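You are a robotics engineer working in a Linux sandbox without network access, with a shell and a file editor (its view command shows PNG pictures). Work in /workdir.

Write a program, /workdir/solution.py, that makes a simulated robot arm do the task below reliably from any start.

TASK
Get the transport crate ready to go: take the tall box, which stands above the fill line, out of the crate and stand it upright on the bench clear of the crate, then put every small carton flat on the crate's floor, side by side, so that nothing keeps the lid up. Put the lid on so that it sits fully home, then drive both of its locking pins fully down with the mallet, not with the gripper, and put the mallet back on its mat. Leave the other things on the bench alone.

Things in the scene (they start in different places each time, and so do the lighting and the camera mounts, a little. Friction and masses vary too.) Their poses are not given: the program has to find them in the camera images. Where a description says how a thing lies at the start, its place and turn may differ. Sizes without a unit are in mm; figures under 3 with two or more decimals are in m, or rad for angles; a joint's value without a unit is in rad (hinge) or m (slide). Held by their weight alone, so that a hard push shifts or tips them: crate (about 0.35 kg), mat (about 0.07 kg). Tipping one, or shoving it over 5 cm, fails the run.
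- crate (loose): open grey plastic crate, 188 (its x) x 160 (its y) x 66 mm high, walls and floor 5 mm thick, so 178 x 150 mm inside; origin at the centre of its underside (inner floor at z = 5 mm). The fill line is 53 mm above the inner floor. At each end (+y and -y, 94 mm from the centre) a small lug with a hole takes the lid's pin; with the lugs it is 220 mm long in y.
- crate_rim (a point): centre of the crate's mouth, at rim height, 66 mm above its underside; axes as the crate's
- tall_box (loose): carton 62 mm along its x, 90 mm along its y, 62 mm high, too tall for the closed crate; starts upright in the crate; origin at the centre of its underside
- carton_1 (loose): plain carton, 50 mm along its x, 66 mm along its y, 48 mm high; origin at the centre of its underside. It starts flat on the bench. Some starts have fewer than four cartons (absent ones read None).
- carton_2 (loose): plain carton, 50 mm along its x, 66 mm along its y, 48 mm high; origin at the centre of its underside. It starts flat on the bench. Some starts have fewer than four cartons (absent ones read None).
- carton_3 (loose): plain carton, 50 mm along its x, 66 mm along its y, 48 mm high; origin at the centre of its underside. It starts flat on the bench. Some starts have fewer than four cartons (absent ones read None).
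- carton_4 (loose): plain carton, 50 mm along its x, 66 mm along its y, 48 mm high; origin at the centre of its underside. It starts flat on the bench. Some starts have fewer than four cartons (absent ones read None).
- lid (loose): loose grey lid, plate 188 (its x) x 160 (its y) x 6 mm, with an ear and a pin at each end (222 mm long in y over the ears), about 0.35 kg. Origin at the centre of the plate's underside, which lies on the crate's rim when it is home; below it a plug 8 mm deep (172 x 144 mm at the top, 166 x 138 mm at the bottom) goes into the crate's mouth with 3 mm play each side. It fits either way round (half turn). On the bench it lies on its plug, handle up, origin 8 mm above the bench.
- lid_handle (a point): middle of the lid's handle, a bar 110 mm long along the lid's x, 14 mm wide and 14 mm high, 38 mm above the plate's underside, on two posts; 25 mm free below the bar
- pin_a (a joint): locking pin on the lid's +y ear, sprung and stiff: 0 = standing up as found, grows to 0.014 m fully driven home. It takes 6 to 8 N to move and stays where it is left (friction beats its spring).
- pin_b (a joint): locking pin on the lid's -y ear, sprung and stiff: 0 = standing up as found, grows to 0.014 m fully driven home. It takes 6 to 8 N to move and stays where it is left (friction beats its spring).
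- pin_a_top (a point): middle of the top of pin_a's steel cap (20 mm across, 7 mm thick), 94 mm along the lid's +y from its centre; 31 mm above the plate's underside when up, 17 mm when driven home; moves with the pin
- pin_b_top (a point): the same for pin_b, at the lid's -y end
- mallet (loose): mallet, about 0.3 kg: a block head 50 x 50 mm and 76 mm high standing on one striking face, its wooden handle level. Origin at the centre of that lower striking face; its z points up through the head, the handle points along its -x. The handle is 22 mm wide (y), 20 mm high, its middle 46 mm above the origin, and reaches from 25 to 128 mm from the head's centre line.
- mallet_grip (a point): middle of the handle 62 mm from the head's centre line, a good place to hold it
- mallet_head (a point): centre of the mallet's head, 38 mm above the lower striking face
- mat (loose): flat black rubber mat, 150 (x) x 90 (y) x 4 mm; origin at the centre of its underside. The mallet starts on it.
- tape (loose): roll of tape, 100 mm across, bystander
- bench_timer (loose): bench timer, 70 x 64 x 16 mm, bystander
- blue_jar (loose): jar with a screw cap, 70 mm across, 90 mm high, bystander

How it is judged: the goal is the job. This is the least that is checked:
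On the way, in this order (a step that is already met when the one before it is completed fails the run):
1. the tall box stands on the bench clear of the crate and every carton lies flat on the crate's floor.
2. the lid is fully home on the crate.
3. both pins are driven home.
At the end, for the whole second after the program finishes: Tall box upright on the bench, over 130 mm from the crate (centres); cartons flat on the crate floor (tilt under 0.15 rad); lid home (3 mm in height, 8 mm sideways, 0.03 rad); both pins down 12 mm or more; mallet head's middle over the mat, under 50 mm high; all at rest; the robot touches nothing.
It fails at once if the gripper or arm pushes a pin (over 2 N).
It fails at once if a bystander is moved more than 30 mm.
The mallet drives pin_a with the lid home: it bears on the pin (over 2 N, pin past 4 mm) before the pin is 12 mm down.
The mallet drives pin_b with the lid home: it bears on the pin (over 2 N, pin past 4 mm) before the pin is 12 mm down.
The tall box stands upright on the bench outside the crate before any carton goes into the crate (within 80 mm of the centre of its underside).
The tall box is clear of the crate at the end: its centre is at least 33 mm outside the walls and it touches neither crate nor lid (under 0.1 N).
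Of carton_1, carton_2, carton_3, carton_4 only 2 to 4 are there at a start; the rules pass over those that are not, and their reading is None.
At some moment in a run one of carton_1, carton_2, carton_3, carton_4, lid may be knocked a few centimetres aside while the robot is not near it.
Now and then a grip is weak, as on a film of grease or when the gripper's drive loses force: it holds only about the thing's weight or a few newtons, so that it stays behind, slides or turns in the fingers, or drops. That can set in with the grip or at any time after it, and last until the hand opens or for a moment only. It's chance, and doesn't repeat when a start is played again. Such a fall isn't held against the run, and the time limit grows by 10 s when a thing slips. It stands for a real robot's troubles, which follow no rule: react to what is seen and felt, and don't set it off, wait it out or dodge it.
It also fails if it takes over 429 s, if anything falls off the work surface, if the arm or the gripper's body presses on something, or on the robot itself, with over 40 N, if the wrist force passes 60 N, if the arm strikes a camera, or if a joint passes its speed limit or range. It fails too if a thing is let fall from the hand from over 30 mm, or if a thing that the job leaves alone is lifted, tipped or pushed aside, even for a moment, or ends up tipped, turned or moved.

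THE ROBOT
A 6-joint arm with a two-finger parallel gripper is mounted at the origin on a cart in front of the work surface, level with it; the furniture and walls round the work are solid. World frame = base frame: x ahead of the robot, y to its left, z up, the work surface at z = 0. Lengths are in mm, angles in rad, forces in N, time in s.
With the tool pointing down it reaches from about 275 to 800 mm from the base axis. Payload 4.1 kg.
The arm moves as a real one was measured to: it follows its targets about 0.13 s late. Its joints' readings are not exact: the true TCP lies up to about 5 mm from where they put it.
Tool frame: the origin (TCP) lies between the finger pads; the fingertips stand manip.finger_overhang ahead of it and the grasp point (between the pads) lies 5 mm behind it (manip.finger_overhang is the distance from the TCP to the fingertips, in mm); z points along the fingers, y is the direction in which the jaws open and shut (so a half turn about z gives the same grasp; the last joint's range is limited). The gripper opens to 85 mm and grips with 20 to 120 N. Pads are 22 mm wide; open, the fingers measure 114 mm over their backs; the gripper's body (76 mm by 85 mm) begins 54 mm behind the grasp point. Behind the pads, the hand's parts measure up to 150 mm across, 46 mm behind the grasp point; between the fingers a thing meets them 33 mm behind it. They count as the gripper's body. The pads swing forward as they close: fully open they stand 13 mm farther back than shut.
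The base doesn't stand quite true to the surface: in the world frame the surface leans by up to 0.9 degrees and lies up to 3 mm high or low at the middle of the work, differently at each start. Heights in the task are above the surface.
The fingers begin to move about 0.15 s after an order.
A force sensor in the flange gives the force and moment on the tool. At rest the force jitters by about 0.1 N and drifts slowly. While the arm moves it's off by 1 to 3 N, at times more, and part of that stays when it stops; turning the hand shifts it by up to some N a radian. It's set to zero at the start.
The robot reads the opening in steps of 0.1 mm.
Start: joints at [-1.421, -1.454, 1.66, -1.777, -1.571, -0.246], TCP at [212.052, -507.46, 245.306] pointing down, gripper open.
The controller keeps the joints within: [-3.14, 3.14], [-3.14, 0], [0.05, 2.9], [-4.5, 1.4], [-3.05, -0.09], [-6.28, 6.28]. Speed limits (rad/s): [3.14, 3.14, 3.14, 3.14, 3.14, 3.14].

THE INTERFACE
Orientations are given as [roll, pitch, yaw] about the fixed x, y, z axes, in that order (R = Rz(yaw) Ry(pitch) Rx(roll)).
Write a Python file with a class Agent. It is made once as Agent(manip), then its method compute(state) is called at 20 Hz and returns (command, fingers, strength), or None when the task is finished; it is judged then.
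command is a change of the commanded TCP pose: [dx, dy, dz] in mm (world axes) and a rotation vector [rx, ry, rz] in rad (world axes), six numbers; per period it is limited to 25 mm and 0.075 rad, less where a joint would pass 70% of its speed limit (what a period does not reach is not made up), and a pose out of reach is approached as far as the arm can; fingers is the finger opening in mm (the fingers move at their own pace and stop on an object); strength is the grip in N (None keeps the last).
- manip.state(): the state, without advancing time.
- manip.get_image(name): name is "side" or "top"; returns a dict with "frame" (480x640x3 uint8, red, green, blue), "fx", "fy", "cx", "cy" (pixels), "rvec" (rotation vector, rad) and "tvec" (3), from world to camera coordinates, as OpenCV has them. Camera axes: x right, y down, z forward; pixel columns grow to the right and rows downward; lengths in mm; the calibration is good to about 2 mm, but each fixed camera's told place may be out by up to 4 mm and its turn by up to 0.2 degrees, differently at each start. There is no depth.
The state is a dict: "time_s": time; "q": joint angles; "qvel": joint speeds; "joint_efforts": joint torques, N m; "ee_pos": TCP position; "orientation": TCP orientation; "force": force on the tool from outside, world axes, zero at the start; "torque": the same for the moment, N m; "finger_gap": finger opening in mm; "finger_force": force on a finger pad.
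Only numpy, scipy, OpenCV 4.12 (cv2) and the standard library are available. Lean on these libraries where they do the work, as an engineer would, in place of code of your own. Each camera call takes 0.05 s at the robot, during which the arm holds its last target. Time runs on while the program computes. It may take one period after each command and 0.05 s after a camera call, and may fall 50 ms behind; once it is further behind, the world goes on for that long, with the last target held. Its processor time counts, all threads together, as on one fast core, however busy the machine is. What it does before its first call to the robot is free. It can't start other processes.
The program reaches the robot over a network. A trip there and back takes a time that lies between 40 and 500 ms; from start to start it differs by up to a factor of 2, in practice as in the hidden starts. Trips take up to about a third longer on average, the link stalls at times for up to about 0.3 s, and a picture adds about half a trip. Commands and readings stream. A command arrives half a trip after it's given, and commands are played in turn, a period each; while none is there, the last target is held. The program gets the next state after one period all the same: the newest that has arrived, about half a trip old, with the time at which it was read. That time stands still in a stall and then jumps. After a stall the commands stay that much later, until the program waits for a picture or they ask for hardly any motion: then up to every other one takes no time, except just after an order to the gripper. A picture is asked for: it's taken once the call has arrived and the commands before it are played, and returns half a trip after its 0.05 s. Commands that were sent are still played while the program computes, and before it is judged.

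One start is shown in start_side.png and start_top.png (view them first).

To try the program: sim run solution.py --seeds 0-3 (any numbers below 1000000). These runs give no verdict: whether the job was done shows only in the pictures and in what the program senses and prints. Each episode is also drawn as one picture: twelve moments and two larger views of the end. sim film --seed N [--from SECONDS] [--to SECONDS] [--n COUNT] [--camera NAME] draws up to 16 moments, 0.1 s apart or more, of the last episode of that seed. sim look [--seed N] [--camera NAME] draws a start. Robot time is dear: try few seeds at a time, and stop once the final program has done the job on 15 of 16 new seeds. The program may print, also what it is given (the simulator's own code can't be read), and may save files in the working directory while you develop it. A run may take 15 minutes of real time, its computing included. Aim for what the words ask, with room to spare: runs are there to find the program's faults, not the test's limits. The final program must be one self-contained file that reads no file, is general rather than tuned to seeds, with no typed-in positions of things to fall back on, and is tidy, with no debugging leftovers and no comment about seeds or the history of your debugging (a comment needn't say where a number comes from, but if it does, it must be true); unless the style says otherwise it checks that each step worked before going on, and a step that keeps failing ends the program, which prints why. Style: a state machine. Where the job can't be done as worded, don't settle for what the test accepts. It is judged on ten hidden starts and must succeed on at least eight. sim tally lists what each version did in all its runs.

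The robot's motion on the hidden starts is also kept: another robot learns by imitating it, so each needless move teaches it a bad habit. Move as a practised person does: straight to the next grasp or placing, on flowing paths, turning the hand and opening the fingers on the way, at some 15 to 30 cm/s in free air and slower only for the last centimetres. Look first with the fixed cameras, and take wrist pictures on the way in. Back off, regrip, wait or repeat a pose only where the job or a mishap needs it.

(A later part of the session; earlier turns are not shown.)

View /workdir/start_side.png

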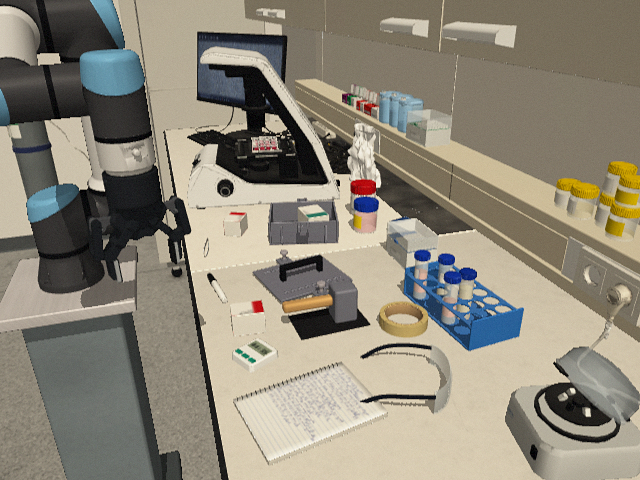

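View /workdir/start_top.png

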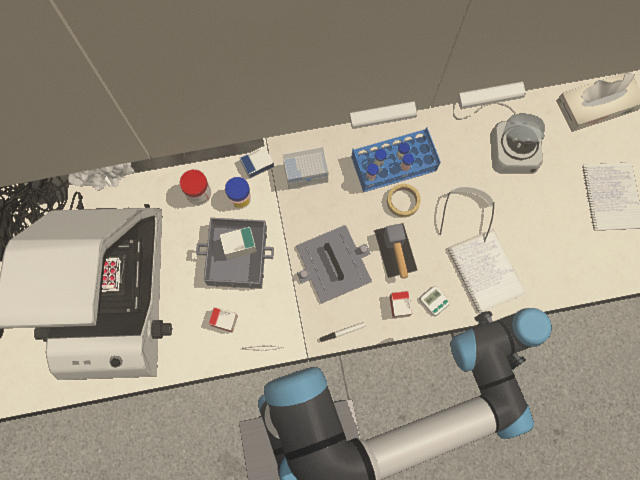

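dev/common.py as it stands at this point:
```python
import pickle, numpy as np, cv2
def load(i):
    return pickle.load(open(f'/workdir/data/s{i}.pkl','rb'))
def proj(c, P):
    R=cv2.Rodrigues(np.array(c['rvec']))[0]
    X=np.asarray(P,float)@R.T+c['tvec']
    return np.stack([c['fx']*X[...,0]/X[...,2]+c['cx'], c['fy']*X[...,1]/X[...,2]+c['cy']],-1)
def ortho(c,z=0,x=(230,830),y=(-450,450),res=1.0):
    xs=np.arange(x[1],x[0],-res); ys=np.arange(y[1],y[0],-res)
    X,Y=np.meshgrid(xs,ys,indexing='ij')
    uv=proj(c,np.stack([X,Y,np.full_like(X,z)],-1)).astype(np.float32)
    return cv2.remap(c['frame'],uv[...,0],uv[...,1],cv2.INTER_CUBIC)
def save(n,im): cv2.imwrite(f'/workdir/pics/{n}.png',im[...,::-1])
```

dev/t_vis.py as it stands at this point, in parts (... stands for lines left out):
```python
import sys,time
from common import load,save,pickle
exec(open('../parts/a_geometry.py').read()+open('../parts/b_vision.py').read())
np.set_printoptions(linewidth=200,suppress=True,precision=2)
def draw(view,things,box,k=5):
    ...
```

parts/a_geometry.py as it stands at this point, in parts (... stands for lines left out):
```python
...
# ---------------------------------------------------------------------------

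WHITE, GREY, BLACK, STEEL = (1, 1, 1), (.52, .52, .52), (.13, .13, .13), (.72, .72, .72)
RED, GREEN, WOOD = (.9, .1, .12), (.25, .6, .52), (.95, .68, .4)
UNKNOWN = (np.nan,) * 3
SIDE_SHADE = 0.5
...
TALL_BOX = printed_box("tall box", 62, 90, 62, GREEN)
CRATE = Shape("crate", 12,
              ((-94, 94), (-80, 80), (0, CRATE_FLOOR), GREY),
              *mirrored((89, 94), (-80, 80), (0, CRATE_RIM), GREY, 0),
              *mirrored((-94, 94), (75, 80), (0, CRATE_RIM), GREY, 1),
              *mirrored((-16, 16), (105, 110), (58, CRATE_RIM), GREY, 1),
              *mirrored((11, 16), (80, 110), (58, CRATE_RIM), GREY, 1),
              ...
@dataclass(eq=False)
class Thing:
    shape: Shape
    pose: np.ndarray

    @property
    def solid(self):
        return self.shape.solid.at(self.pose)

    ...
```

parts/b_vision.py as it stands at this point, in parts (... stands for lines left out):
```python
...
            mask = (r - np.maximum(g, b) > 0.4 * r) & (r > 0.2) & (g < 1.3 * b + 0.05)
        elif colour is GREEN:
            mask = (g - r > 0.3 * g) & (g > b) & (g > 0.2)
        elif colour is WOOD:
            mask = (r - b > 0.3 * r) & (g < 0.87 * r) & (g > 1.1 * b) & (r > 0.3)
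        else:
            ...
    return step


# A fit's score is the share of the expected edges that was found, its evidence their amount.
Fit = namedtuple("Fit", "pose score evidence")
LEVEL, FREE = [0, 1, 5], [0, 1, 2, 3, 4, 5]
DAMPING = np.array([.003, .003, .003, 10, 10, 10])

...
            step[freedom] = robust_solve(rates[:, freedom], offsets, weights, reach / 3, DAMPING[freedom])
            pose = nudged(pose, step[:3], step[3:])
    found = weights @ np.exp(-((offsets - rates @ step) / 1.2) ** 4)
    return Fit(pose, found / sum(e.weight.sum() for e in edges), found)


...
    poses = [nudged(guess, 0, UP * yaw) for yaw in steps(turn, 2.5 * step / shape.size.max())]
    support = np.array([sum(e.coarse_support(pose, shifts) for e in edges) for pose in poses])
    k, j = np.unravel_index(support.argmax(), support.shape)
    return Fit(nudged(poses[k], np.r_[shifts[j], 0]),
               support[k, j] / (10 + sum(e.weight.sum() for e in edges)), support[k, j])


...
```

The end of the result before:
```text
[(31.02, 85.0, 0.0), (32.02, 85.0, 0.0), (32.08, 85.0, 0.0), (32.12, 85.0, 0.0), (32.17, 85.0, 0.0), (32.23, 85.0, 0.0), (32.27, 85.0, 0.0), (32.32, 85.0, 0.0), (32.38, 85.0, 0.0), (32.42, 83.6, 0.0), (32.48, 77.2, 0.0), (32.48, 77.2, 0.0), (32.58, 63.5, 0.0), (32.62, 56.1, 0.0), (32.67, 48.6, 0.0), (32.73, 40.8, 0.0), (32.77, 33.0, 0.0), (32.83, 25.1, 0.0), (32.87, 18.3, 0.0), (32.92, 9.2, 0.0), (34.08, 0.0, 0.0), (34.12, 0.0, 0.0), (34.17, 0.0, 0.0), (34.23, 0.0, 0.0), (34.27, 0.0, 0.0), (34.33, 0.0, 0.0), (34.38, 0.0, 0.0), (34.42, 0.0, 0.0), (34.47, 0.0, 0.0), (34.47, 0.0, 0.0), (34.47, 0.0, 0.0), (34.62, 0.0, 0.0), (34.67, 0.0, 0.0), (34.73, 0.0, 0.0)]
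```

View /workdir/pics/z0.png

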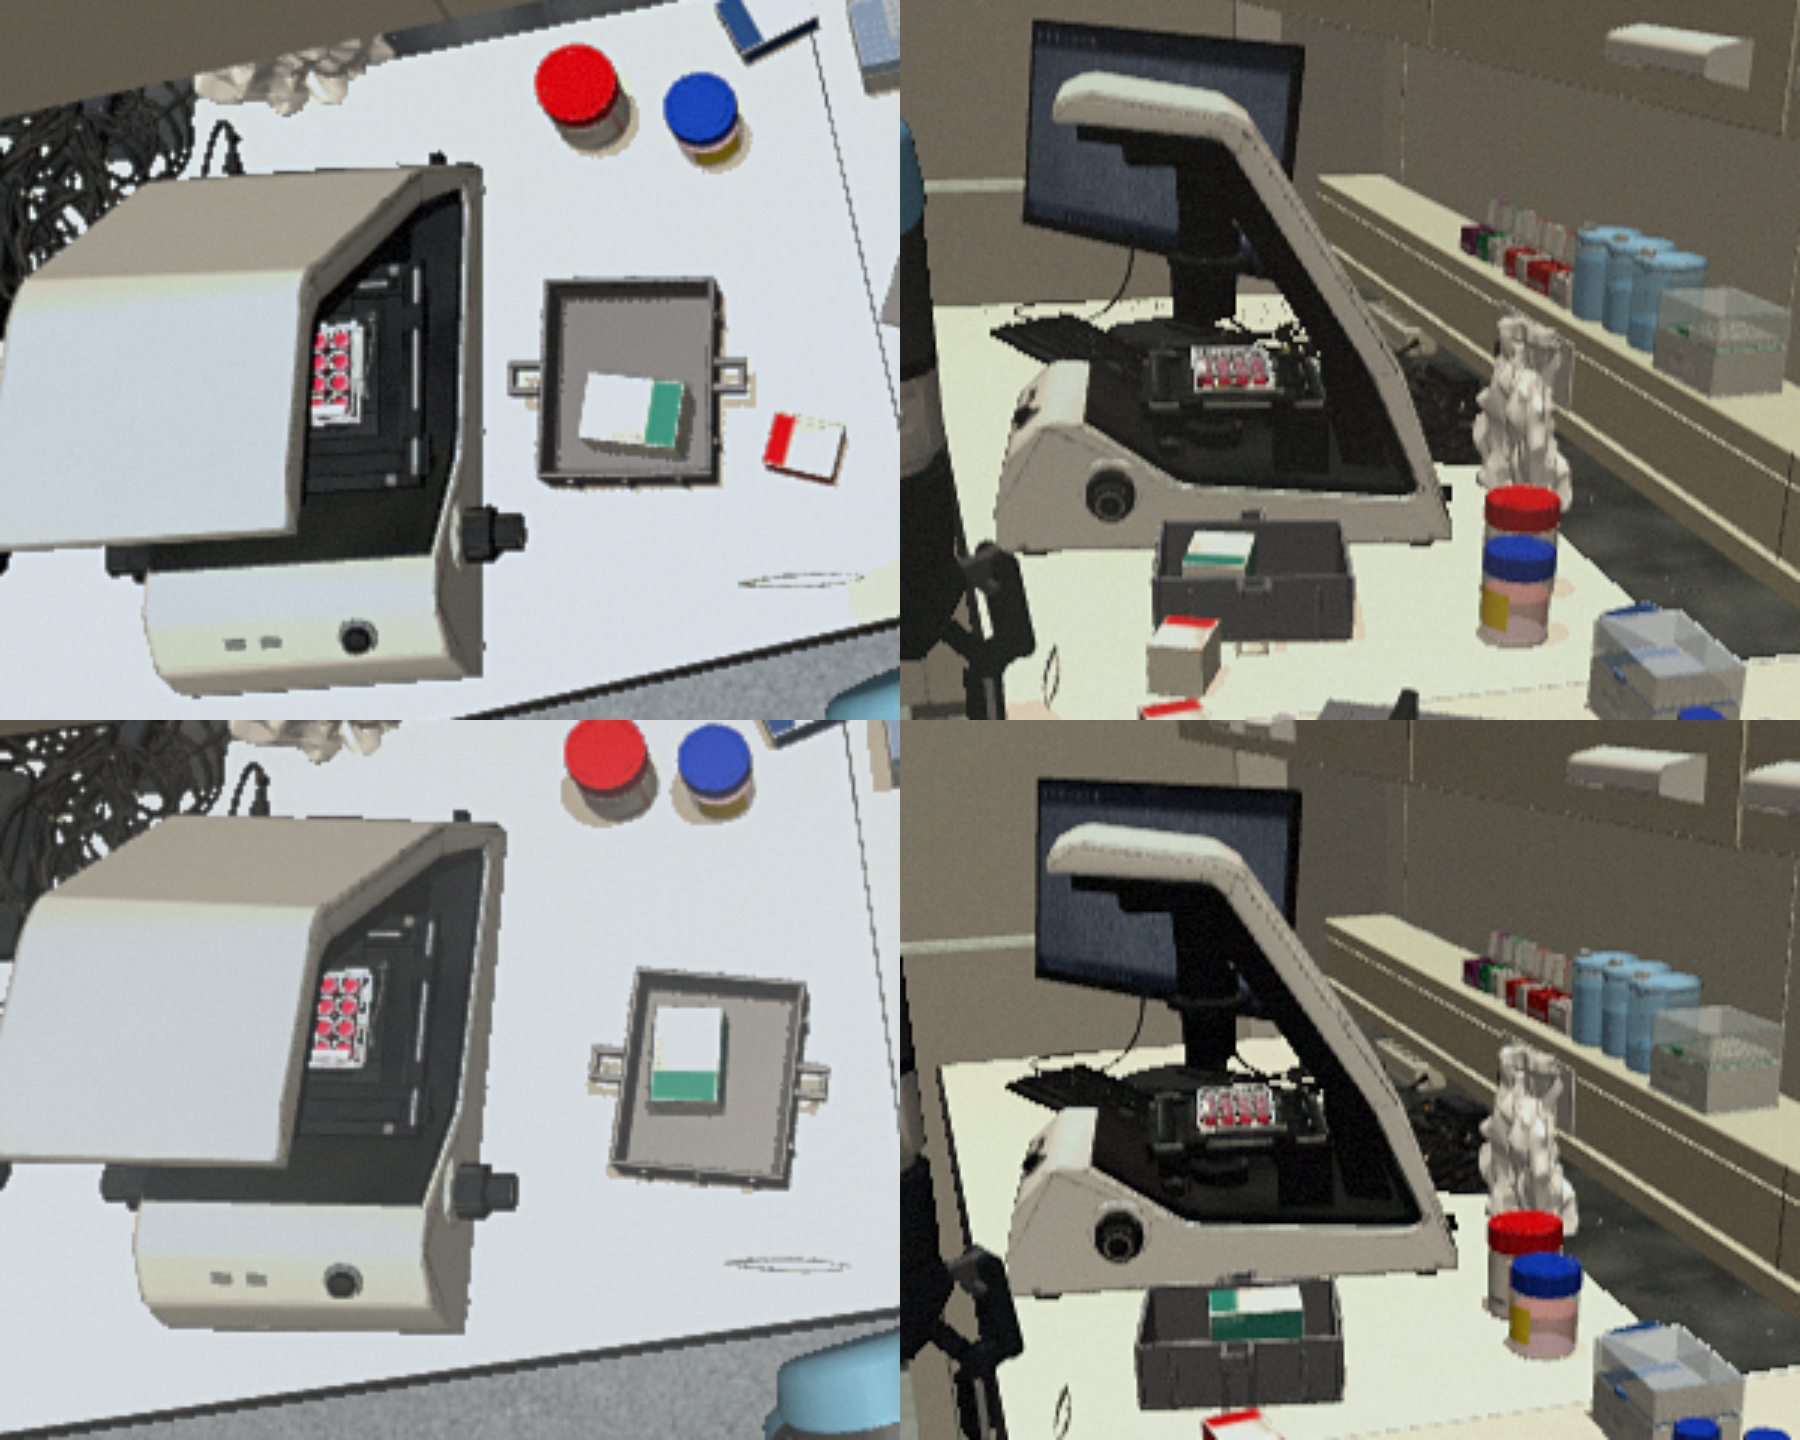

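```bash
cd /workdir/parts; python3 - <<'E'
s=open('a_geometry.py').read()
s=s.replace("(-80, 80), (0, CRATE_RIM), GREY, 0)","(-80, 80), (CRATE_FLOOR, CRATE_RIM), GREY, 0)").replace("(75, 80), (0, CRATE_RIM)","(75, 80), (CRATE_FLOOR, CRATE_RIM)")
s=s.replace("RED, GREEN, WOOD = (.9, .1, .12), (.25, .6, .52), (.95, .68, .4)","RED, GREEN, BLUE, WOOD = (.9, .1, .12), (.25, .6, .52), (.1, .2, .7), (.95, .68, .4)")
s=s.replace("""    pose: np.ndarray

""","""    pose: np.ndarray
    evidence: float = 0.0  # how much of it was seen when the pose was last measured

""")
open('a_geometry.py','w').write(s)
s=open('b_vision.py').read()
s=s.replace("""        elif colour is WOOD:""","""        elif colour is BLUE:
            mask = (b - r > 0.55 * b) & (b > 1.4 * g) & (b > 0.25)
        elif colour is WOOD:""")
open('b_vision.py','w').write(s)
E
cat > c_scene.py <<'E'
# ---------------------------------------------------------------------------
# The scene: where everything is
# ---------------------------------------------------------------------------

CELL = 4
GOOD_FIT, FAIR_FIT = 0.8, 0.6
ENOUGH_EVIDENCE = 10
JAR_HEIGHT = 95


def cells_of(points):
    """Row and column in the maps of the bench for each point."""
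    index = np.rint((points[..., :2] - (AREA_X[0], AREA_Y[0])) / CELL).astype(int)
    index = np.clip(index, 0, ((AREA_X[1] - AREA_X[0]) // CELL - 1, (AREA_Y[1] - AREA_Y[0]) // CELL - 1))
    return index[..., 0], index[..., 1]


def paint(image, points, value):
    """Fill the convex outline of the points in a map of the bench."""
    corners = np.stack(cells_of(points)[::-1], -1).astype(np.int32)
    cv2.fillConvexPoly(image, cv2.convexHull(corners), value)


def distance_from(mask):
    return cv2.distanceTransform((~mask).astype(np.uint8), cv2.DIST_L2, 5) * CELL


def displacement(shape, a, b):
    """The furthest that any point of a thing moves between two poses."""
    return np.linalg.norm(apply(a, shape.outline) - apply(b, shape.outline), axis=1).max()


def turns_of(pose, count, span=2 * np.pi):
    return [nudged(pose, 0, UP * span * k / count) for k in range(count)]


class Mishap(Exception):
    """A step did not work; the message says what was noticed."""


class Scene:
    def __init__(self):
        self.calibration = Calibration()
        self.crate = self.box = self.lid = self.mat = self.mallet = None
        self.cartons, self.bystanders = [], []
        self.from_clutter = self.from_bulk = None

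    def things(self, without=None):
        everything = [self.crate, self.box, self.lid, self.mat, self.mallet, *self.cartons, *self.bystanders]
        return [thing for thing in everything if thing not in (None, without)]

    def recalibrate(self, views, update):
        """Run a calibration update; the things stay where the top camera saw them."""
        things = self.things()
        pixels = [self.calibration.camera("top").project(thing.middle) for thing in things]
        update()
        for thing, pixel in zip(things, pixels):
            middle = self.calibration.camera("top").point_at(pixel, thing.middle[2])
            thing.pose = nudged(thing.pose, middle - thing.middle)
        for view in views:
            view.camera = self.calibration.camera(view.name)

    def best_of(self, shape, guesses, view, reach, turn):
        fit = search(shape, guesses, [view], self.things(), reach, turn)
        return Thing(shape, fit.pose, fit.evidence) if fit.score > FAIR_FIT else None

    def discover(self, top, side):
        """Find everything in the first pictures, with no idea yet of where it is."""
        def patches(colour, height, lengths, widths):
            return [flat_pose(*centre, 0, yaw) for centre, yaw, length, width in top.patches(colour, height)
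                    if lengths[0] < length < lengths[1] and widths[0] < width < widths[1]
                    and np.hypot(*centre) < REACH[1] + 20]

        def required(shape, guesses, reach, turn):
            thing = self.best_of(shape, guesses, top, reach, turn) if guesses else None
            if thing is None:
                raise Mishap(f"the {shape.name} is not in the picture")
            return thing

        self.crate = self.box = self.lid = self.mat = self.mallet = None
        self.cartons, self.bystanders = [], []
        bands = patches(GREEN, 67, (45, 110), (15, 90))
        self.crate = required(CRATE, [p for band in bands for p in turns_of(band, 6, np.pi)], 70, 0.26)
        self.box = required(TALL_BOX, [p @ pose_of((0, -31, CRATE_FLOOR))
                                       for band in bands for p in turns_of(band, 4)], 25, 0.3)
        bars = patches(BLACK, 42, (90, 140), (8, 40))
        self.lid = required(LID, [nudged(bar, LID_PLUG * UP) for bar in bars
                                  if np.linalg.norm(bar[:3, 3] - self.crate.middle) > 140], 10, 0.12)
        handles = patches(WOOD, 52, (80, 125), (12, 35))
        self.mat = required(MAT, [p for handle in handles for p in turns_of(handle, 6, np.pi)], 110, 0.26)
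        self.mallet = required(MALLET, [p @ pose_of((76, 0, MAT_HEIGHT))
                                        for handle in handles for p in turns_of(handle, 2)], 5, 0.05)
        for band in sorted(patches(RED, 48, (35, 95), (10, 62)), key=lambda band: band[0, 3], reverse=True):
            if all(carton.solid.distance(band[:3, 3] + 40 * UP) > 8 for carton in self.cartons):
                guesses = [p @ pose_of((0, -23, 0)) for p in turns_of(band, 4)]
                self.cartons += filter(None, [self.best_of(CARTON, guesses, top, 20, 0.4)])
        if len(self.cartons) < 2:
            raise Mishap("fewer than two cartons are in the picture")
        self.find_surface(top, side)
        self.map_clutter(top)

    def find_surface(self, top, side):
        """Calibrate the bench's height and lean on the things that both cameras see well."""
        points, pixels = [], []
        for thing in (self.crate, self.box, self.lid, *self.cartons):
            thing.pose = refine(thing.shape, thing.pose, [top], self.things(thing), reaches=((1.5,),)).pose
            for edges in visible_edges(thing.shape, thing.pose, [side], self.things(thing)):
                shift = picture_shift(side, *edges.in_picture(thing.pose), edges.taps, edges.weight, 5)
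                if shift is not None:
                    points.append(thing.middle)
                    pixels.append(side.camera.project(thing.middle) + shift)
        if len(points) < 3:
            raise Mishap("too few things show in the side picture to find the bench's height")
        self.recalibrate([top, side], lambda: self.calibration.sight_things(np.array(points), pixels))
        for thing in (self.crate, self.box, self.lid, *self.cartons):
            thing.pose, _, thing.evidence = refine(thing.shape, thing.pose, [top, side], self.things(thing),
                                                   reaches=((1.5,),))

    def map_clutter(self, top):
        """Map whatever else is on the bench: all that is not plain, bright surface."""
        tones = sample(top.tones, top.camera.project(area_grid(CELL)))
        brightness = tones[..., 0]
        marked = cv2.morphologyEx(brightness, cv2.MORPH_GRADIENT, np.ones((3, 3))) > 0.2
        clutter = (marked | (brightness < 0.8) | (np.linalg.norm(tones[..., 1:], axis=2) > 0.16)).astype(np.uint8)
        known = np.zeros_like(clutter)
        for thing in self.things():
            paint(known, top.camera.point_at(top.camera.project(thing.solid.corners().reshape(-1, 3)), 0), 1)
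        clutter[cv2.dilate(known, np.ones((7, 7))) > 0] = 0
        bulk = cv2.morphologyEx(clutter, cv2.MORPH_OPEN, np.ones((15, 15)))
        clutter[[0, -1]] = clutter[:, [0, -1]] = 1
        self.from_clutter, self.from_bulk = distance_from(clutter > 0), distance_from(bulk > 0)
        for centre, yaw, length, width in top.patches(BLUE, JAR_HEIGHT):
            if width > 20:
                block = ((-length / 2, length / 2), (-width / 2, width / 2), (0, JAR_HEIGHT), UNKNOWN)
                self.bystanders.append(Thing(Shape("bystander", 50, block), flat_pose(*centre, 0, yaw)))

    def track(self, thing, views):
        """Look for a thing at and round its place. True: seen, False: not there, None: hidden."""
        others = self.things(thing)
        fit = refine(thing.shape, thing.pose, views, others, reaches=((2, 1.5),))
        if fit.expected < 1.5 * ENOUGH_EVIDENCE:
            return None
        if fit.score < GOOD_FIT:
            guesses = [nudged(thing.pose, 0, UP * yaw) for yaw in (0, -0.5, 0.5)]
            moved = search(thing.shape, guesses, views, others, 60, 0.25)
            if moved.score > fit.score + 0.1 and moved.evidence > fit.evidence:
                fit = moved
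        if fit.score < FAIR_FIT:
            return False
        if fit.evidence > thing.evidence or displacement(thing.shape, fit.pose, thing.pose) > 4:
            thing.pose, thing.evidence = fit.pose, fit.evidence
        return True

    def height_map(self, without, margin=12):
        """The height of the known things over the bench, grown sideways by a margin."""
        heights = np.zeros(area_grid(CELL).shape[:2], np.float32)
        corners = Solid.union([thing.solid for thing in self.things(without)]).corners()
        for box in corners[corners[..., 2].max(1).argsort()]:
            paint(heights, box, box[:, 2].max())
        size = 2 * (margin // CELL) + 1
        return cv2.dilate(heights, cv2.getStructuringElement(cv2.MORPH_ELLIPSE, (size, size)))

    def in_crate_frame(self, thing):
        return np.linalg.inv(self.crate.pose) @ thing.pose

    def is_packed(self, carton):
        local = self.in_crate_frame(carton)
        return (local[2, 2] > np.cos(0.1) and abs(local[2, 3] - CRATE_FLOOR) < 4
                and (np.abs(local[:2, 3]) < CRATE_INSIDE / 2).all())

    def box_is_out(self):
        local = self.in_crate_frame(self.box)
        return (local[2, 2] > np.cos(0.1) and abs(local[2, 3]) < 4 and np.hypot(*local[:2, 3]) > 145
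                and self.crate.solid.distance(apply(self.box.pose, TALL_BOX.outline)).min() > 8)

    def lid_is_home(self):
        local = self.in_crate_frame(self.lid)
        return (local[2, 2] > np.cos(0.025) and abs(local[2, 3] - CRATE_RIM) < 2.5
                and np.hypot(*local[:2, 3]) < 7 and abs(local[1, 0]) < 0.06)

    def mallet_is_on_mat(self):
        head = apply(np.linalg.inv(self.mat.pose) @ self.mallet.pose, (0, 0, 38))
        return (np.abs(head[:2]) < MAT.size[:2] / 2 - 8).all() and head[2] < 46


E
python3 - <<'E'
s=open('b_vision.py').read()
s=s.replace('''# A fit's score is the share of the expected edges that was found, its evidence their amount.
Fit = namedtuple("Fit", "pose score evidence")
''','''class Fit(namedtuple("Fit", "pose expected evidence")):
    """A pose, the amount of edge that should show there, and the amount that does."""

    @property
    def score(self):
        return self.evidence / (self.expected + 2)


''').replace("return Fit(pose, found / sum(e.weight.sum() for e in edges), found)","return Fit(pose, sum(e.weight.sum() for e in edges), found)")
s=s.replace("""    return Fit(nudged(poses[k], np.r_[shifts[j], 0]),
               support[k, j] / (10 + sum(e.weight.sum() for e in edges)), support[k, j])""","""    return Fit(nudged(poses[k], np.r_[shifts[j], 0]), 8 + sum(e.weight.sum() for e in edges), support[k, j])""")
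open('b_vision.py','w').write(s)
E
cat > d_plan.py <<'E'
# ---------------------------------------------------------------------------
# Planning: grasps, places and paths
# ---------------------------------------------------------------------------

PERIOD = 0.05
SPEED, TURN_SPEED, ACCELERATION = 270, 1.15, 850
HEADROOM = 12      # kept above known things while moving sideways
CRUISE_HEIGHT = 55  # kept above the bench away from both ends of a move
LET_GO_HEIGHT = 2.5  # the arm is too stiff to feel its way down, so things are let go just above their place
POINTING_DOWN = pose_of(rotvec=(np.pi, 0, 0))
HALF_TURN = flat_pose(0, 0, 0, np.pi)


@dataclass
class Job:
    """Moving one thing: how to hold it and where it goes."""
    thing: Thing
    grasp: np.ndarray  # the tool's pose in the thing's frame
    width: float
    opening: float
    goal: np.ndarray = None


def ease(distance, speed, acceleration, at_least=0.0):
    """Progress from 0 to 1, one value per period: smooth ramps to and from a cruising speed."""
    ramp = np.pi / 2 * speed / acceleration
    seconds = distance / speed + ramp if distance > speed * ramp else np.sqrt(2 * np.pi * distance / acceleration)
    seconds = max(seconds, at_least, PERIOD)
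    count = int(np.ceil(seconds / PERIOD))
    t = (np.arange(count) + 0.5) / count
    rate = np.sin(np.pi / 2 * np.minimum(np.minimum(t, 1 - t) * seconds / min(ramp, seconds / 2), 1)) ** 2
    return np.r_[0, np.cumsum(rate) / rate.sum()]


def free_height(heights, tool, body, floor=0.0):
    """The lowest TCP height at which points fixed to the tool keep their headroom."""
    points = apply(tool, body)
    return (np.maximum(heights[cells_of(points)] + HEADROOM, floor) - points[:, 2]).max() + tool[2, 3]


def arch(start, goal, heights, body):
    """Tool poses from start to goal: rising, crossing and sinking overlap as far as there is room."""
    span, turn = (goal - start)[:3, 3] * (1, 1, 0), turn_between(start, goal)
    size = np.linalg.norm(span) + 60 * np.linalg.norm(turn)
    if size < 2:
        shift = (goal - start)[:3, 3]
        return [nudged(start, u * shift, u * turn) for u in ease(np.linalg.norm(shift), SPEED, ACCELERATION / 2)[1:]]
    marks = np.linspace(0, 1, int(size / 8) + 2)
    needed = np.array([free_height(heights, nudged(start, u * span, u * turn), body,
                                   min(CRUISE_HEIGHT, 1.6 * size * min(u, 1 - u))) for u in marks])
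    ends = start[2, 3], goal[2, 3]
    top = max(ends) if max(ends) >= needed.max() and size < 60 else max(*ends, needed.max() + 10)
    least = ease(np.linalg.norm(turn), TURN_SPEED, 4 * TURN_SPEED).size * PERIOD
    across = ease(np.linalg.norm(span), SPEED, ACCELERATION, least)

    def climb(height, needed):
        """Heights from one end up to the top, and how many periods of that come before crossing."""
        limit = np.where(across * size > 1, np.interp(across, marks, needed), -np.inf)
        share = (top - height) / (2 * top - sum(ends) + 1e-6) * len(across) * PERIOD
        options = []
        for seconds in (share, share / 1.5, 0):
            z = height + (top - height) * ease(top - height, SPEED, ACCELERATION, seconds)
            lead = next(k for k in range(len(z))
                        if (z[np.minimum(k + np.arange(len(across)), len(z) - 1)] >= limit - 0.01).all())
            options.append((z, lead))
        return min(options, key=lambda option: option[1])

    (up, before), (down, after) = climb(ends[0], needed), climb(ends[1], needed[::-1])
    count = max(before + len(across) + after, len(up) + len(down) - 4)
    tick = np.arange(1, count)
    z = np.interp(tick, np.arange(len(up)), up) + np.interp(count - 1 - tick, np.arange(len(down)), down) - top
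    progress = np.interp(tick, np.linspace(before, count - 1 - after, len(across)), across)
    return [nudged(start, u * span + (h - ends[0]) * UP, u * turn) for u, h in zip(progress, z)]


def room_for_hand(tool, gap, things):
    """The least distance between the hand and the things."""
    hand = hand_solid(gap).at(tool)
    near = [thing for thing in things
            if np.linalg.norm(thing.middle - tool[:3, 3]) < np.linalg.norm(thing.shape.size) / 2 + 110]
    if not near:
        return np.inf
    outlines = np.concatenate([apply(thing.pose, thing.shape.outline) for thing in near])
    fingers = hand.only(slice(4)).edge_points(8)[0]
    return min(hand.distance(outlines).min(), Solid.union([thing.solid for thing in near]).distance(fingers).min())


def least_turn(poses, tool):
    """Of tool poses that do the same job, the one nearest in turn to the given one."""
    return min(poses, key=lambda pose: np.linalg.norm(turn_between(tool, pose)))


def grasp_options(shape):
    """The tool's pose in the thing's frame and the width gripped, the usual grasp first."""
    def from_above(x, y, fingertips, yaw, width):
        return flat_pose(x, y, fingertips + fingertip_reach(width), yaw) @ POINTING_DOWN, width

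    if shape is LID:
        return [from_above(0, 0, LID_BAR - 19, 0, 14)]
    if shape is MALLET:
        return [from_above(MALLET_GRIP[0], 0, MALLET_GRIP[2] - 16, 0, 22)]
    return [from_above(0, y, shape.size[2] - 20, np.pi / 2, round(shape.size[0])) for y in (0, -6, 6, -12, 12)]


def plan_grasp(scene, thing, tool):
    """The grasp with the most room for error, and that room."""
    best, best_room = None, -np.inf
    for grasp, width in grasp_options(thing.shape):
        if np.linalg.norm(turn_between(tool, thing.pose @ grasp)) > np.linalg.norm(
                turn_between(tool, thing.pose @ grasp @ HALF_TURN)):
            grasp = grasp @ HALF_TURN
        for spare in (11, 8, 6, 4.5, 3):
            room = min(spare, room_for_hand(thing.pose @ grasp, width + 2 * spare, scene.things(thing)))
            if room > best_room + (0 if best is None or best.grasp is grasp else 0.7):
                best, best_room = Job(thing, grasp, width, width + 2 * spare), room
            if room == spare:
                break
        if best_room >= 6:
            break
    return best, best_room


def free_spot(scene, job):
    """A place on the open bench for a thing, clear of all else and not far to carry it."""
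    thing = job.thing
    from_things = distance_from(scene.height_map(thing, 0) > 0)
    room = np.minimum(scene.from_clutter + 10, from_things - 15)
    room = np.minimum(room, scene.from_bulk - 15)
    hand = apply(job.grasp, hand_solid(job.width + 16).only(slice(4)).corners().reshape(-1, 3))
    body = np.concatenate([Solid.of((*zip(-thing.shape.size / 2, thing.shape.size / 2), UNKNOWN)).edge_points(15)[0], hand, [[0, 0, 0]]])
    body = np.unique(body[:, :2].round(), axis=0)
    places = area_grid(12).reshape(-1, 3)
    radius = np.hypot(*places[:, :2].T)
    places = places[(radius > REACH[0] + 40) & (radius < REACH[1] - 40) & (room[cells_of(places)] > 25)
                    & (np.linalg.norm(places - scene.crate.pose[:3, 3], axis=1) > 170)]
    best, best_merit = None, -np.inf
    for turn in steps(np.pi / 2, np.pi / 8) if len(places) else ():
        pose = flat_pose(0, 0, 0, yaw_of(thing.pose) + turn)
        spare = room[cells_of(places[:, None, :2] + body @ pose[:2, :2].T)].min(1)
        merit = (np.minimum(spare, 35) - 0.04 * np.linalg.norm(places - thing.pose[:3, 3], axis=1)
                 - 3 * abs(turn) - 100 * (spare <= 10))
        if merit.max() > best_merit:
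            best, best_merit = nudged(pose, places[merit.argmax()]), merit.max()
    if best_merit < -60:
        raise Mishap(f"there is no free place on the bench for the {thing.shape.name}")
    return best


def free_slot(scene, carton):
    """The next place in the crate: two rows along its y, with room for fingers beside each."""
    paired = [(-35, 36.2), (-35, -36.2), (35, 36.2), (35, -36.2)]
    slots = {2: [(-35, 0), (35, 0)], 3: paired[:2] + [(35, 0)]}.get(len(scene.cartons), paired)
    side = np.sign(scene.crate.pose[0, 0])
    for x, y in slots:
        slot = scene.crate.pose @ pose_of((-x * side, y * side, CRATE_FLOOR))
        if all(other.solid.distance(apply(slot, CARTON.outline)).min() > 2
               for other in scene.cartons if other is not carton):
            return slot
    return None


def plan_goal(scene, job):
    thing = job.thing
    if thing.shape is TALL_BOX:
        return free_spot(scene, job)
    if thing.shape is MALLET:
        return thing.pose
    goal = scene.crate.pose @ pose_of(CRATE_RIM * UP) if thing.shape is LID else free_slot(scene, thing)
    return least_turn([goal, goal @ HALF_TURN], thing.pose)


def pin_tops(lid):
    return apply(lid.pose, [(0, y, PIN_TOP) for y in (PIN_Y, -PIN_Y)])


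def plan_striking(scene, job):
    """The mallet's poses on both pins, nearest pin first, turned so that the hand has room."""
    pins = sorted(pin_tops(scene.lid), key=lambda pin: np.linalg.norm(pin - job.thing.middle))

    def cost(poses):
        total = np.linalg.norm(turn_between(job.thing.pose, poses[0]))
        for pose in poses:
            tool = nudged(pose, -(PIN_STROKE + 3) * UP) @ job.grasp
            radius = np.hypot(*tool[:2, 3])
            total += max(0, 120 - scene.from_bulk[cells_of(tool[:3, 3])]) / 20
            total += 10 * (room_for_hand(tool, job.width, scene.things(job.thing)) < 6)
            total += 10 * (not REACH[0] < radius < REACH[1] - 20)
        return total

    return min(([flat_pose(*pin, yaw_of(job.thing.pose) + turn) for pin in pins]
                for turn in steps(np.pi, np.pi / 8)), key=cost)


E
cat > e_agent.py <<'E'
# ---------------------------------------------------------------------------
# The state machine
# ---------------------------------------------------------------------------

GRIP = {TALL_BOX: 20, CARTON: 20, LID: 25, MALLET: 60}
BUMP_FORCE = 25


class State(Enum):
    DISCOVER = auto()
    CHOOSE = auto()
    APPROACH = auto()
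    GRASP = auto()
    CARRY = auto()
    DRIVE_PINS = auto()
    SET_DOWN = auto()
    RECOVER = auto()
    WITHDRAW = auto()
    DONE = auto()


class Agent:
    """Each state is a generator that yields one tool pose per period and returns the next state."""

    def __init__(self, manip):
        self.manip = manip
        self.scene = Scene()
        self.reading = None
        self.command = self.tool = self.q = None
        self.fingers, self.strength = FULL_OPENING, None
        self.job, self.holding = None, False
        self.pins_driven = 0
        self.machine = self.run()

    def compute(self, state):
        self.reading = state
        if self.command is None:
            self.q = np.array(state["q"])
            self.command = link_frames(self.q)[-1]
            self.tool = self.scene.calibration.frames(self.q)[-1]
        tool = next(self.machine, None)
        if tool is None:
            return None
        self.tool, self.q = tool, joints_for(self.command, self.q)
        previous, self.command = self.command, self.scene.calibration.to_command(tool, self.q)
        return np.r_[(self.command - previous)[:3, 3], turn_between(previous, self.command)], self.fingers, self.strength

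    def run(self):
        state = State.DISCOVER
        while state is not State.DONE:
            self.note(state)
            try:
                state = yield from getattr(self, state.name.lower())()
            except Mishap as mishap:
                print(f"{self.reading['time_s']:.1f} s: {mishap}")
                yield from self.wait(1)
                self.look("top", "side")
                return

    def note(self, *a):
        pass

    # Motion and sensing

    def wait(self, seconds):
        for _ in range(round(seconds / PERIOD)):
            yield self.tool

    def body(self, gap):
        """Points of the hand and of what it holds, in the tool frame."""
        points = hand_solid(gap).edge_points(12)[0]
        if self.holding:
            points = np.concatenate([points, apply(np.linalg.inv(self.job.grasp), self.job.thing.shape.outline)])
        return points

    def obstacles(self):
        return self.scene.height_map(self.job.thing if self.holding else None)

    def above(self, tool, gap):
        """The pose over a tool pose from which the last stretch down begins."""
        height = free_height(self.obstacles(), tool, self.body(gap)) + 2
        return nudged(tool, max(0, height - tool[2, 3]) * UP)

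    def move(self, goal, opening=None):
        """Go to a tool pose; once clear of things, set the fingers on the way."""
        gap = self.job.width if self.holding else max(self.fingers, opening or 0)
        heights, body = self.obstacles(), self.body(gap)
        clear = min(free_height(heights, self.tool, body), goal[2, 3] + 1e3)
        for pose in arch(self.tool, goal, heights, body):
            if opening and pose[2, 3] >= clear - 0.1:
                self.fingers = opening
            yield pose
            self.check_grip()
        self.fingers = opening or self.fingers

    def check_grip(self):
        if self.holding and self.reading["finger_gap"] < self.job.width - 5:
            raise Mishap(f"the {self.job.thing.shape.name} slipped out of the fingers")

    def look(self, *names):
        """Take pictures with the arm at rest; each also improves the calibration."""
        calibration = self.scene.calibration
        images = {name: self.manip.get_image(name) for name in names}
        self.reading = self.manip.state()
        q, first = np.array(self.reading["q"]), not calibration.told
        arm = arm_solid(calibration.frames(q), self.reading["finger_gap"])
        for name, image in images.items():
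            calibration.tell(name, image)
        views = [View(name, image["frame"], calibration.camera(name), arm) for name, image in images.items()]
        for view in views:
            self.scene.recalibrate(views, lambda: calibration.sight_caps(view, q, 7 if first else 3))
        self.tool = calibration.frames(self.q)[-1] @ np.linalg.inv(link_frames(self.q)[-1]) @ self.command
        if self.holding:
            self.job.thing.pose = self.tool @ np.linalg.inv(self.job.grasp)
        return views

    # States

    def discover(self):
        self.scene.discover(*self.look("top", "side"))
        return State.CHOOSE
        yield

    def choose(self):
        scene = self.scene
        loose = [carton for carton in scene.cartons if not scene.is_packed(carton)]
        if not scene.box_is_out():
            things = [scene.box]
        elif loose:
            things = loose
        elif not scene.lid_is_home():
            things = [scene.lid]
        elif self.pins_driven < 2 or not scene.mallet_is_on_mat():
            things = [scene.mallet]
        else:
            return State.WITHDRAW
        plans = [plan_grasp(scene, thing, self.tool) for thing in things]
        self.job, room = max(plans, key=lambda plan: min(plan[1], 6)
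                             - 0.001 * np.linalg.norm(plan[0].thing.middle - self.tool[:3, 3]))
        self.job.goal = plan_goal(scene, self.job)
        self.note('job', self.job.thing.shape.name, room, self.job.opening)
        return State.APPROACH
        yield

    def approach(self):
        job = self.job
        yield from self.move(self.above(job.thing.pose @ job.grasp, job.opening), job.opening)
        yield from self.wait(0.1)
        before = job.thing.pose
        if self.scene.track(job.thing, self.look("side")) is False:
            raise Mishap(f"the {job.thing.shape.name} is not where it was")
        return State.CHOOSE if displacement(job.thing.shape, before, job.thing.pose) > 4 else State.GRASP

    def grasp(self):
        job, scene = self.job, self.scene
        yield from self.move(job.thing.pose @ job.grasp)
        self.fingers, self.strength = 0, GRIP[job.thing.shape]
        yield from self.wait(0.1)
        views = self.look("top")
        for thing in (scene.crate, scene.box, scene.lid, *scene.cartons):
            if thing is not job.thing:
                scene.track(thing, views)
        for _ in range(30):
            if self.reading["finger_force"] > 10:
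                break
            yield self.tool
        if abs(self.reading["finger_gap"] - job.width) > 4:
            raise Mishap(f"the fingers did not close on the {job.thing.shape.name}")
        self.holding = True
        if job.thing.shape is not TALL_BOX:
            job.goal = plan_goal(scene, job)
        return State.DRIVE_PINS if job.thing.shape is MALLET else State.CARRY

    def carry(self):
        job = self.job
        yield from self.move(self.above(job.goal @ job.grasp, job.width))
        yield from self.wait(0.1)
        self.look("side")
        self.check_grip()
        return State.SET_DOWN

    def drive_pins(self):
        job = self.job
        for pose in plan_striking(self.scene, job):
            yield from self.move(self.above(pose @ job.grasp, job.width))
            yield from self.wait(0.1)
            self.look("side")
            self.note('press')
            yield from self.move(nudged(pose @ job.grasp, 4 * UP))
            rest = self.reading["force"][2]
            for _ in range(30):
                yield nudged(self.tool, -0.5 * UP)
            for _ in range(60):
                if self.reading["force"][2] - rest > 16:
                    break
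                yield nudged(self.tool, -0.12 * UP)
            self.note('pressed')
            self.pins_driven += 1
        return State.CARRY

    def set_down(self):
        job = self.job
        yield from self.move(nudged(job.goal @ job.grasp, LET_GO_HEIGHT * UP))
        self.holding = False
        self.fingers = job.width + (6 if job.thing.shape is CARTON else 16)
        job.thing.pose, job.thing.evidence = job.goal, 0
        yield from self.wait(0.2)
        return State.CHOOSE

    def withdraw(self):
        yield from self.move(nudged(self.above(self.tool, self.fingers), 50 * UP))
        yield from self.wait(0.1)
        self.look("top", "side")
        return State.DONE
E
cd /workdir; cat > dev/wrap.py <<'E'


import pickle as _pk, time as _tm
_Base = Agent
class _M:
    def __init__(s, m, a): s.m = m; s.a = a; s.finger_overhang = m.finger_overhang
    def state(s): return s.m.state()
    def get_image(s, n):
        im = s.m.get_image(n)
        d = dict(im); d['frame'] = cv2.imencode('.png', im['frame'], [cv2.IMWRITE_PNG_COMPRESSION, 0])[1] if 0 else im['frame']
        s.a.put('img', n, d, s.m.state())
        return im
class Agent(_Base):
    def __init__(self, manip):
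        self.f = None
        super().__init__(_M(manip, self))
        tr = Scene.track
        def track(sc, thing, views, *a, **k):
            p = thing.pose; r = tr(sc, thing, views, *a, **k)
            self.put('track', thing.shape.name, [v.name for v in views], r, p, thing.pose)
            return r
        Scene.track = track
        for st in State:
            n = st.name.lower()
            if hasattr(self, n): setattr(self, n, self._w(n, getattr(self, n)))
    def _w(self, n, fn):
        def g(*a):
            self.put('state', n, self.job and self.job.thing.shape.name)
            return fn(*a)
        return g
    def put(self, *a):
        if self.f is None:
            name = '/workdir/logs/%d_%d.pkl' % (_tm.time(), np.random.default_rng().integers(1000)); print('log', name)
            self.f = open(name, 'wb')
        _pk.dump((self.reading['time_s'], *a), self.f); self.f.flush()
    def note(self, *a):
        if isinstance(a[0], str): self.put('note', *a)
    def look(self, *names):
        v = super().look(*names)
        self.put('scene', self.scene.calibration.errors, [(t.shape.name, t.pose) for t in self.scene.things()], self.job and (self.job.thing.shape.name, self.job.grasp, self.holding))
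        return v
    def compute(self, s):
        t = _tm.process_time()
        r = super().compute(s)
        self.put('tick', s, self.tool, self.command, self.fingers, _tm.process_time() - t)
        return r
E
cat > build.sh <<'E'
cd /workdir; cat parts/[0a-e]_*.py > solution.py; cat solution.py dev/wrap.py $1 > dev/logged.py
E
mkdir -p logs; sh build.sh
cat > dev/t_plan.py <<'E'
import sys,time
from common import load,save,pickle
exec(open('../solution.py').read())
np.set_printoptions(linewidth=200,suppress=True,precision=2)
class M:
    def __init__(s,i): s.d,_,s.s=load(i)
    def get_image(s,n): return s.d[n]
    def state(s): return s.s
ims=[]
for i in range(20):
    m=M(i); a=Agent(m); t=time.process_time(); a.compute(m.s); t=time.process_time()-t; sc=a.scene
    print(i,round(t,2),len(sc.cartons),[round(plan_grasp(sc,x,a.tool)[1],1) for x in (sc.box,*sc.cartons,sc.lid,sc.mallet)],a.job.goal[:2,3],len(sc.bystanders))
    v=View('top',m.d['top']['frame'],sc.calibration.camera('top'),None)
    im=np.clip(sample(v.rgb,v.camera.project(area_grid(CELL)))*220,0,255).astype(np.uint8)
    im[sc.from_clutter==0,2]=255; im[sc.from_bulk==0,0]=255
    for b in sc.bystanders: paint(im,b.solid.corners()[0],(0,255,255))
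    paint(im,apply(a.job.goal,TALL_BOX.outline),(0,200,0))
    ims.append(cv2.resize(im[::-1,::-1],None,fx=1.7,fy=1.7))
save('o2',np.vstack([np.hstack(ims[j*4:j*4+4]) for j in range(5)]))
E
cd dev; export OMP_NUM_THREADS=1 OPENBLAS_NUM_THREADS=1; python3 t_plan.py
```

View /workdir/pics/o2.png

```text
0 4.84 3 [11, 11, 11, 11, 11, 11] [420. 236.] 2
1 2.52 2 [np.float64(10.5), 11, 11, 11, 11] [ 684. -184.] 2
2 1.47 2 [np.float64(6.1), 11, 11, 11, 11] [384. 224.] 2
3 1.59 4 [11, np.float64(4.2), 11, 11, 11, 11, 11] [396.  32.] 2
4 1.36 3 [11, 11, 11, 11, 11, 11] [396. 248.] 5
5 2.63 4 [11, 11, 11, 11, 11, 11, 11] [396. 236.] 5
6 1.56 4 [6, 6, 11, 11, 11, 11, 11] [420.  32.] 2
7 2.21 2 [np.float64(5.5), 11, 11, 11, 11] [372. 224.] 7
8 1.64 4 [11, 11, 11, 11, 11, 11, 11] [684.   8.] 5
9 1.71 2 [11, 11, 11, 11, 11] [ 408. -184.] 2
10 1.79 4 [np.float64(7.4), 11, 11, 11, 11, 11, 11] [384. 260.] 2
0.0 s: there is no free place on the bench for the tall box
Traceback (most recent call last):
  File "/workdir/dev/t_plan.py", line 12, in <module>
    print(i,round(t,2),len(sc.cartons),[round(plan_grasp(sc,x,a.tool)[1],1) for x in (sc.box,*sc.cartons,sc.lid,sc.mallet)],a.job.goal[:2,3],len(sc.bystanders))
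                                                                                                                            ~~~~~~~~~~^^^^^^
TypeError: 'NoneType' object is not subscriptable
```

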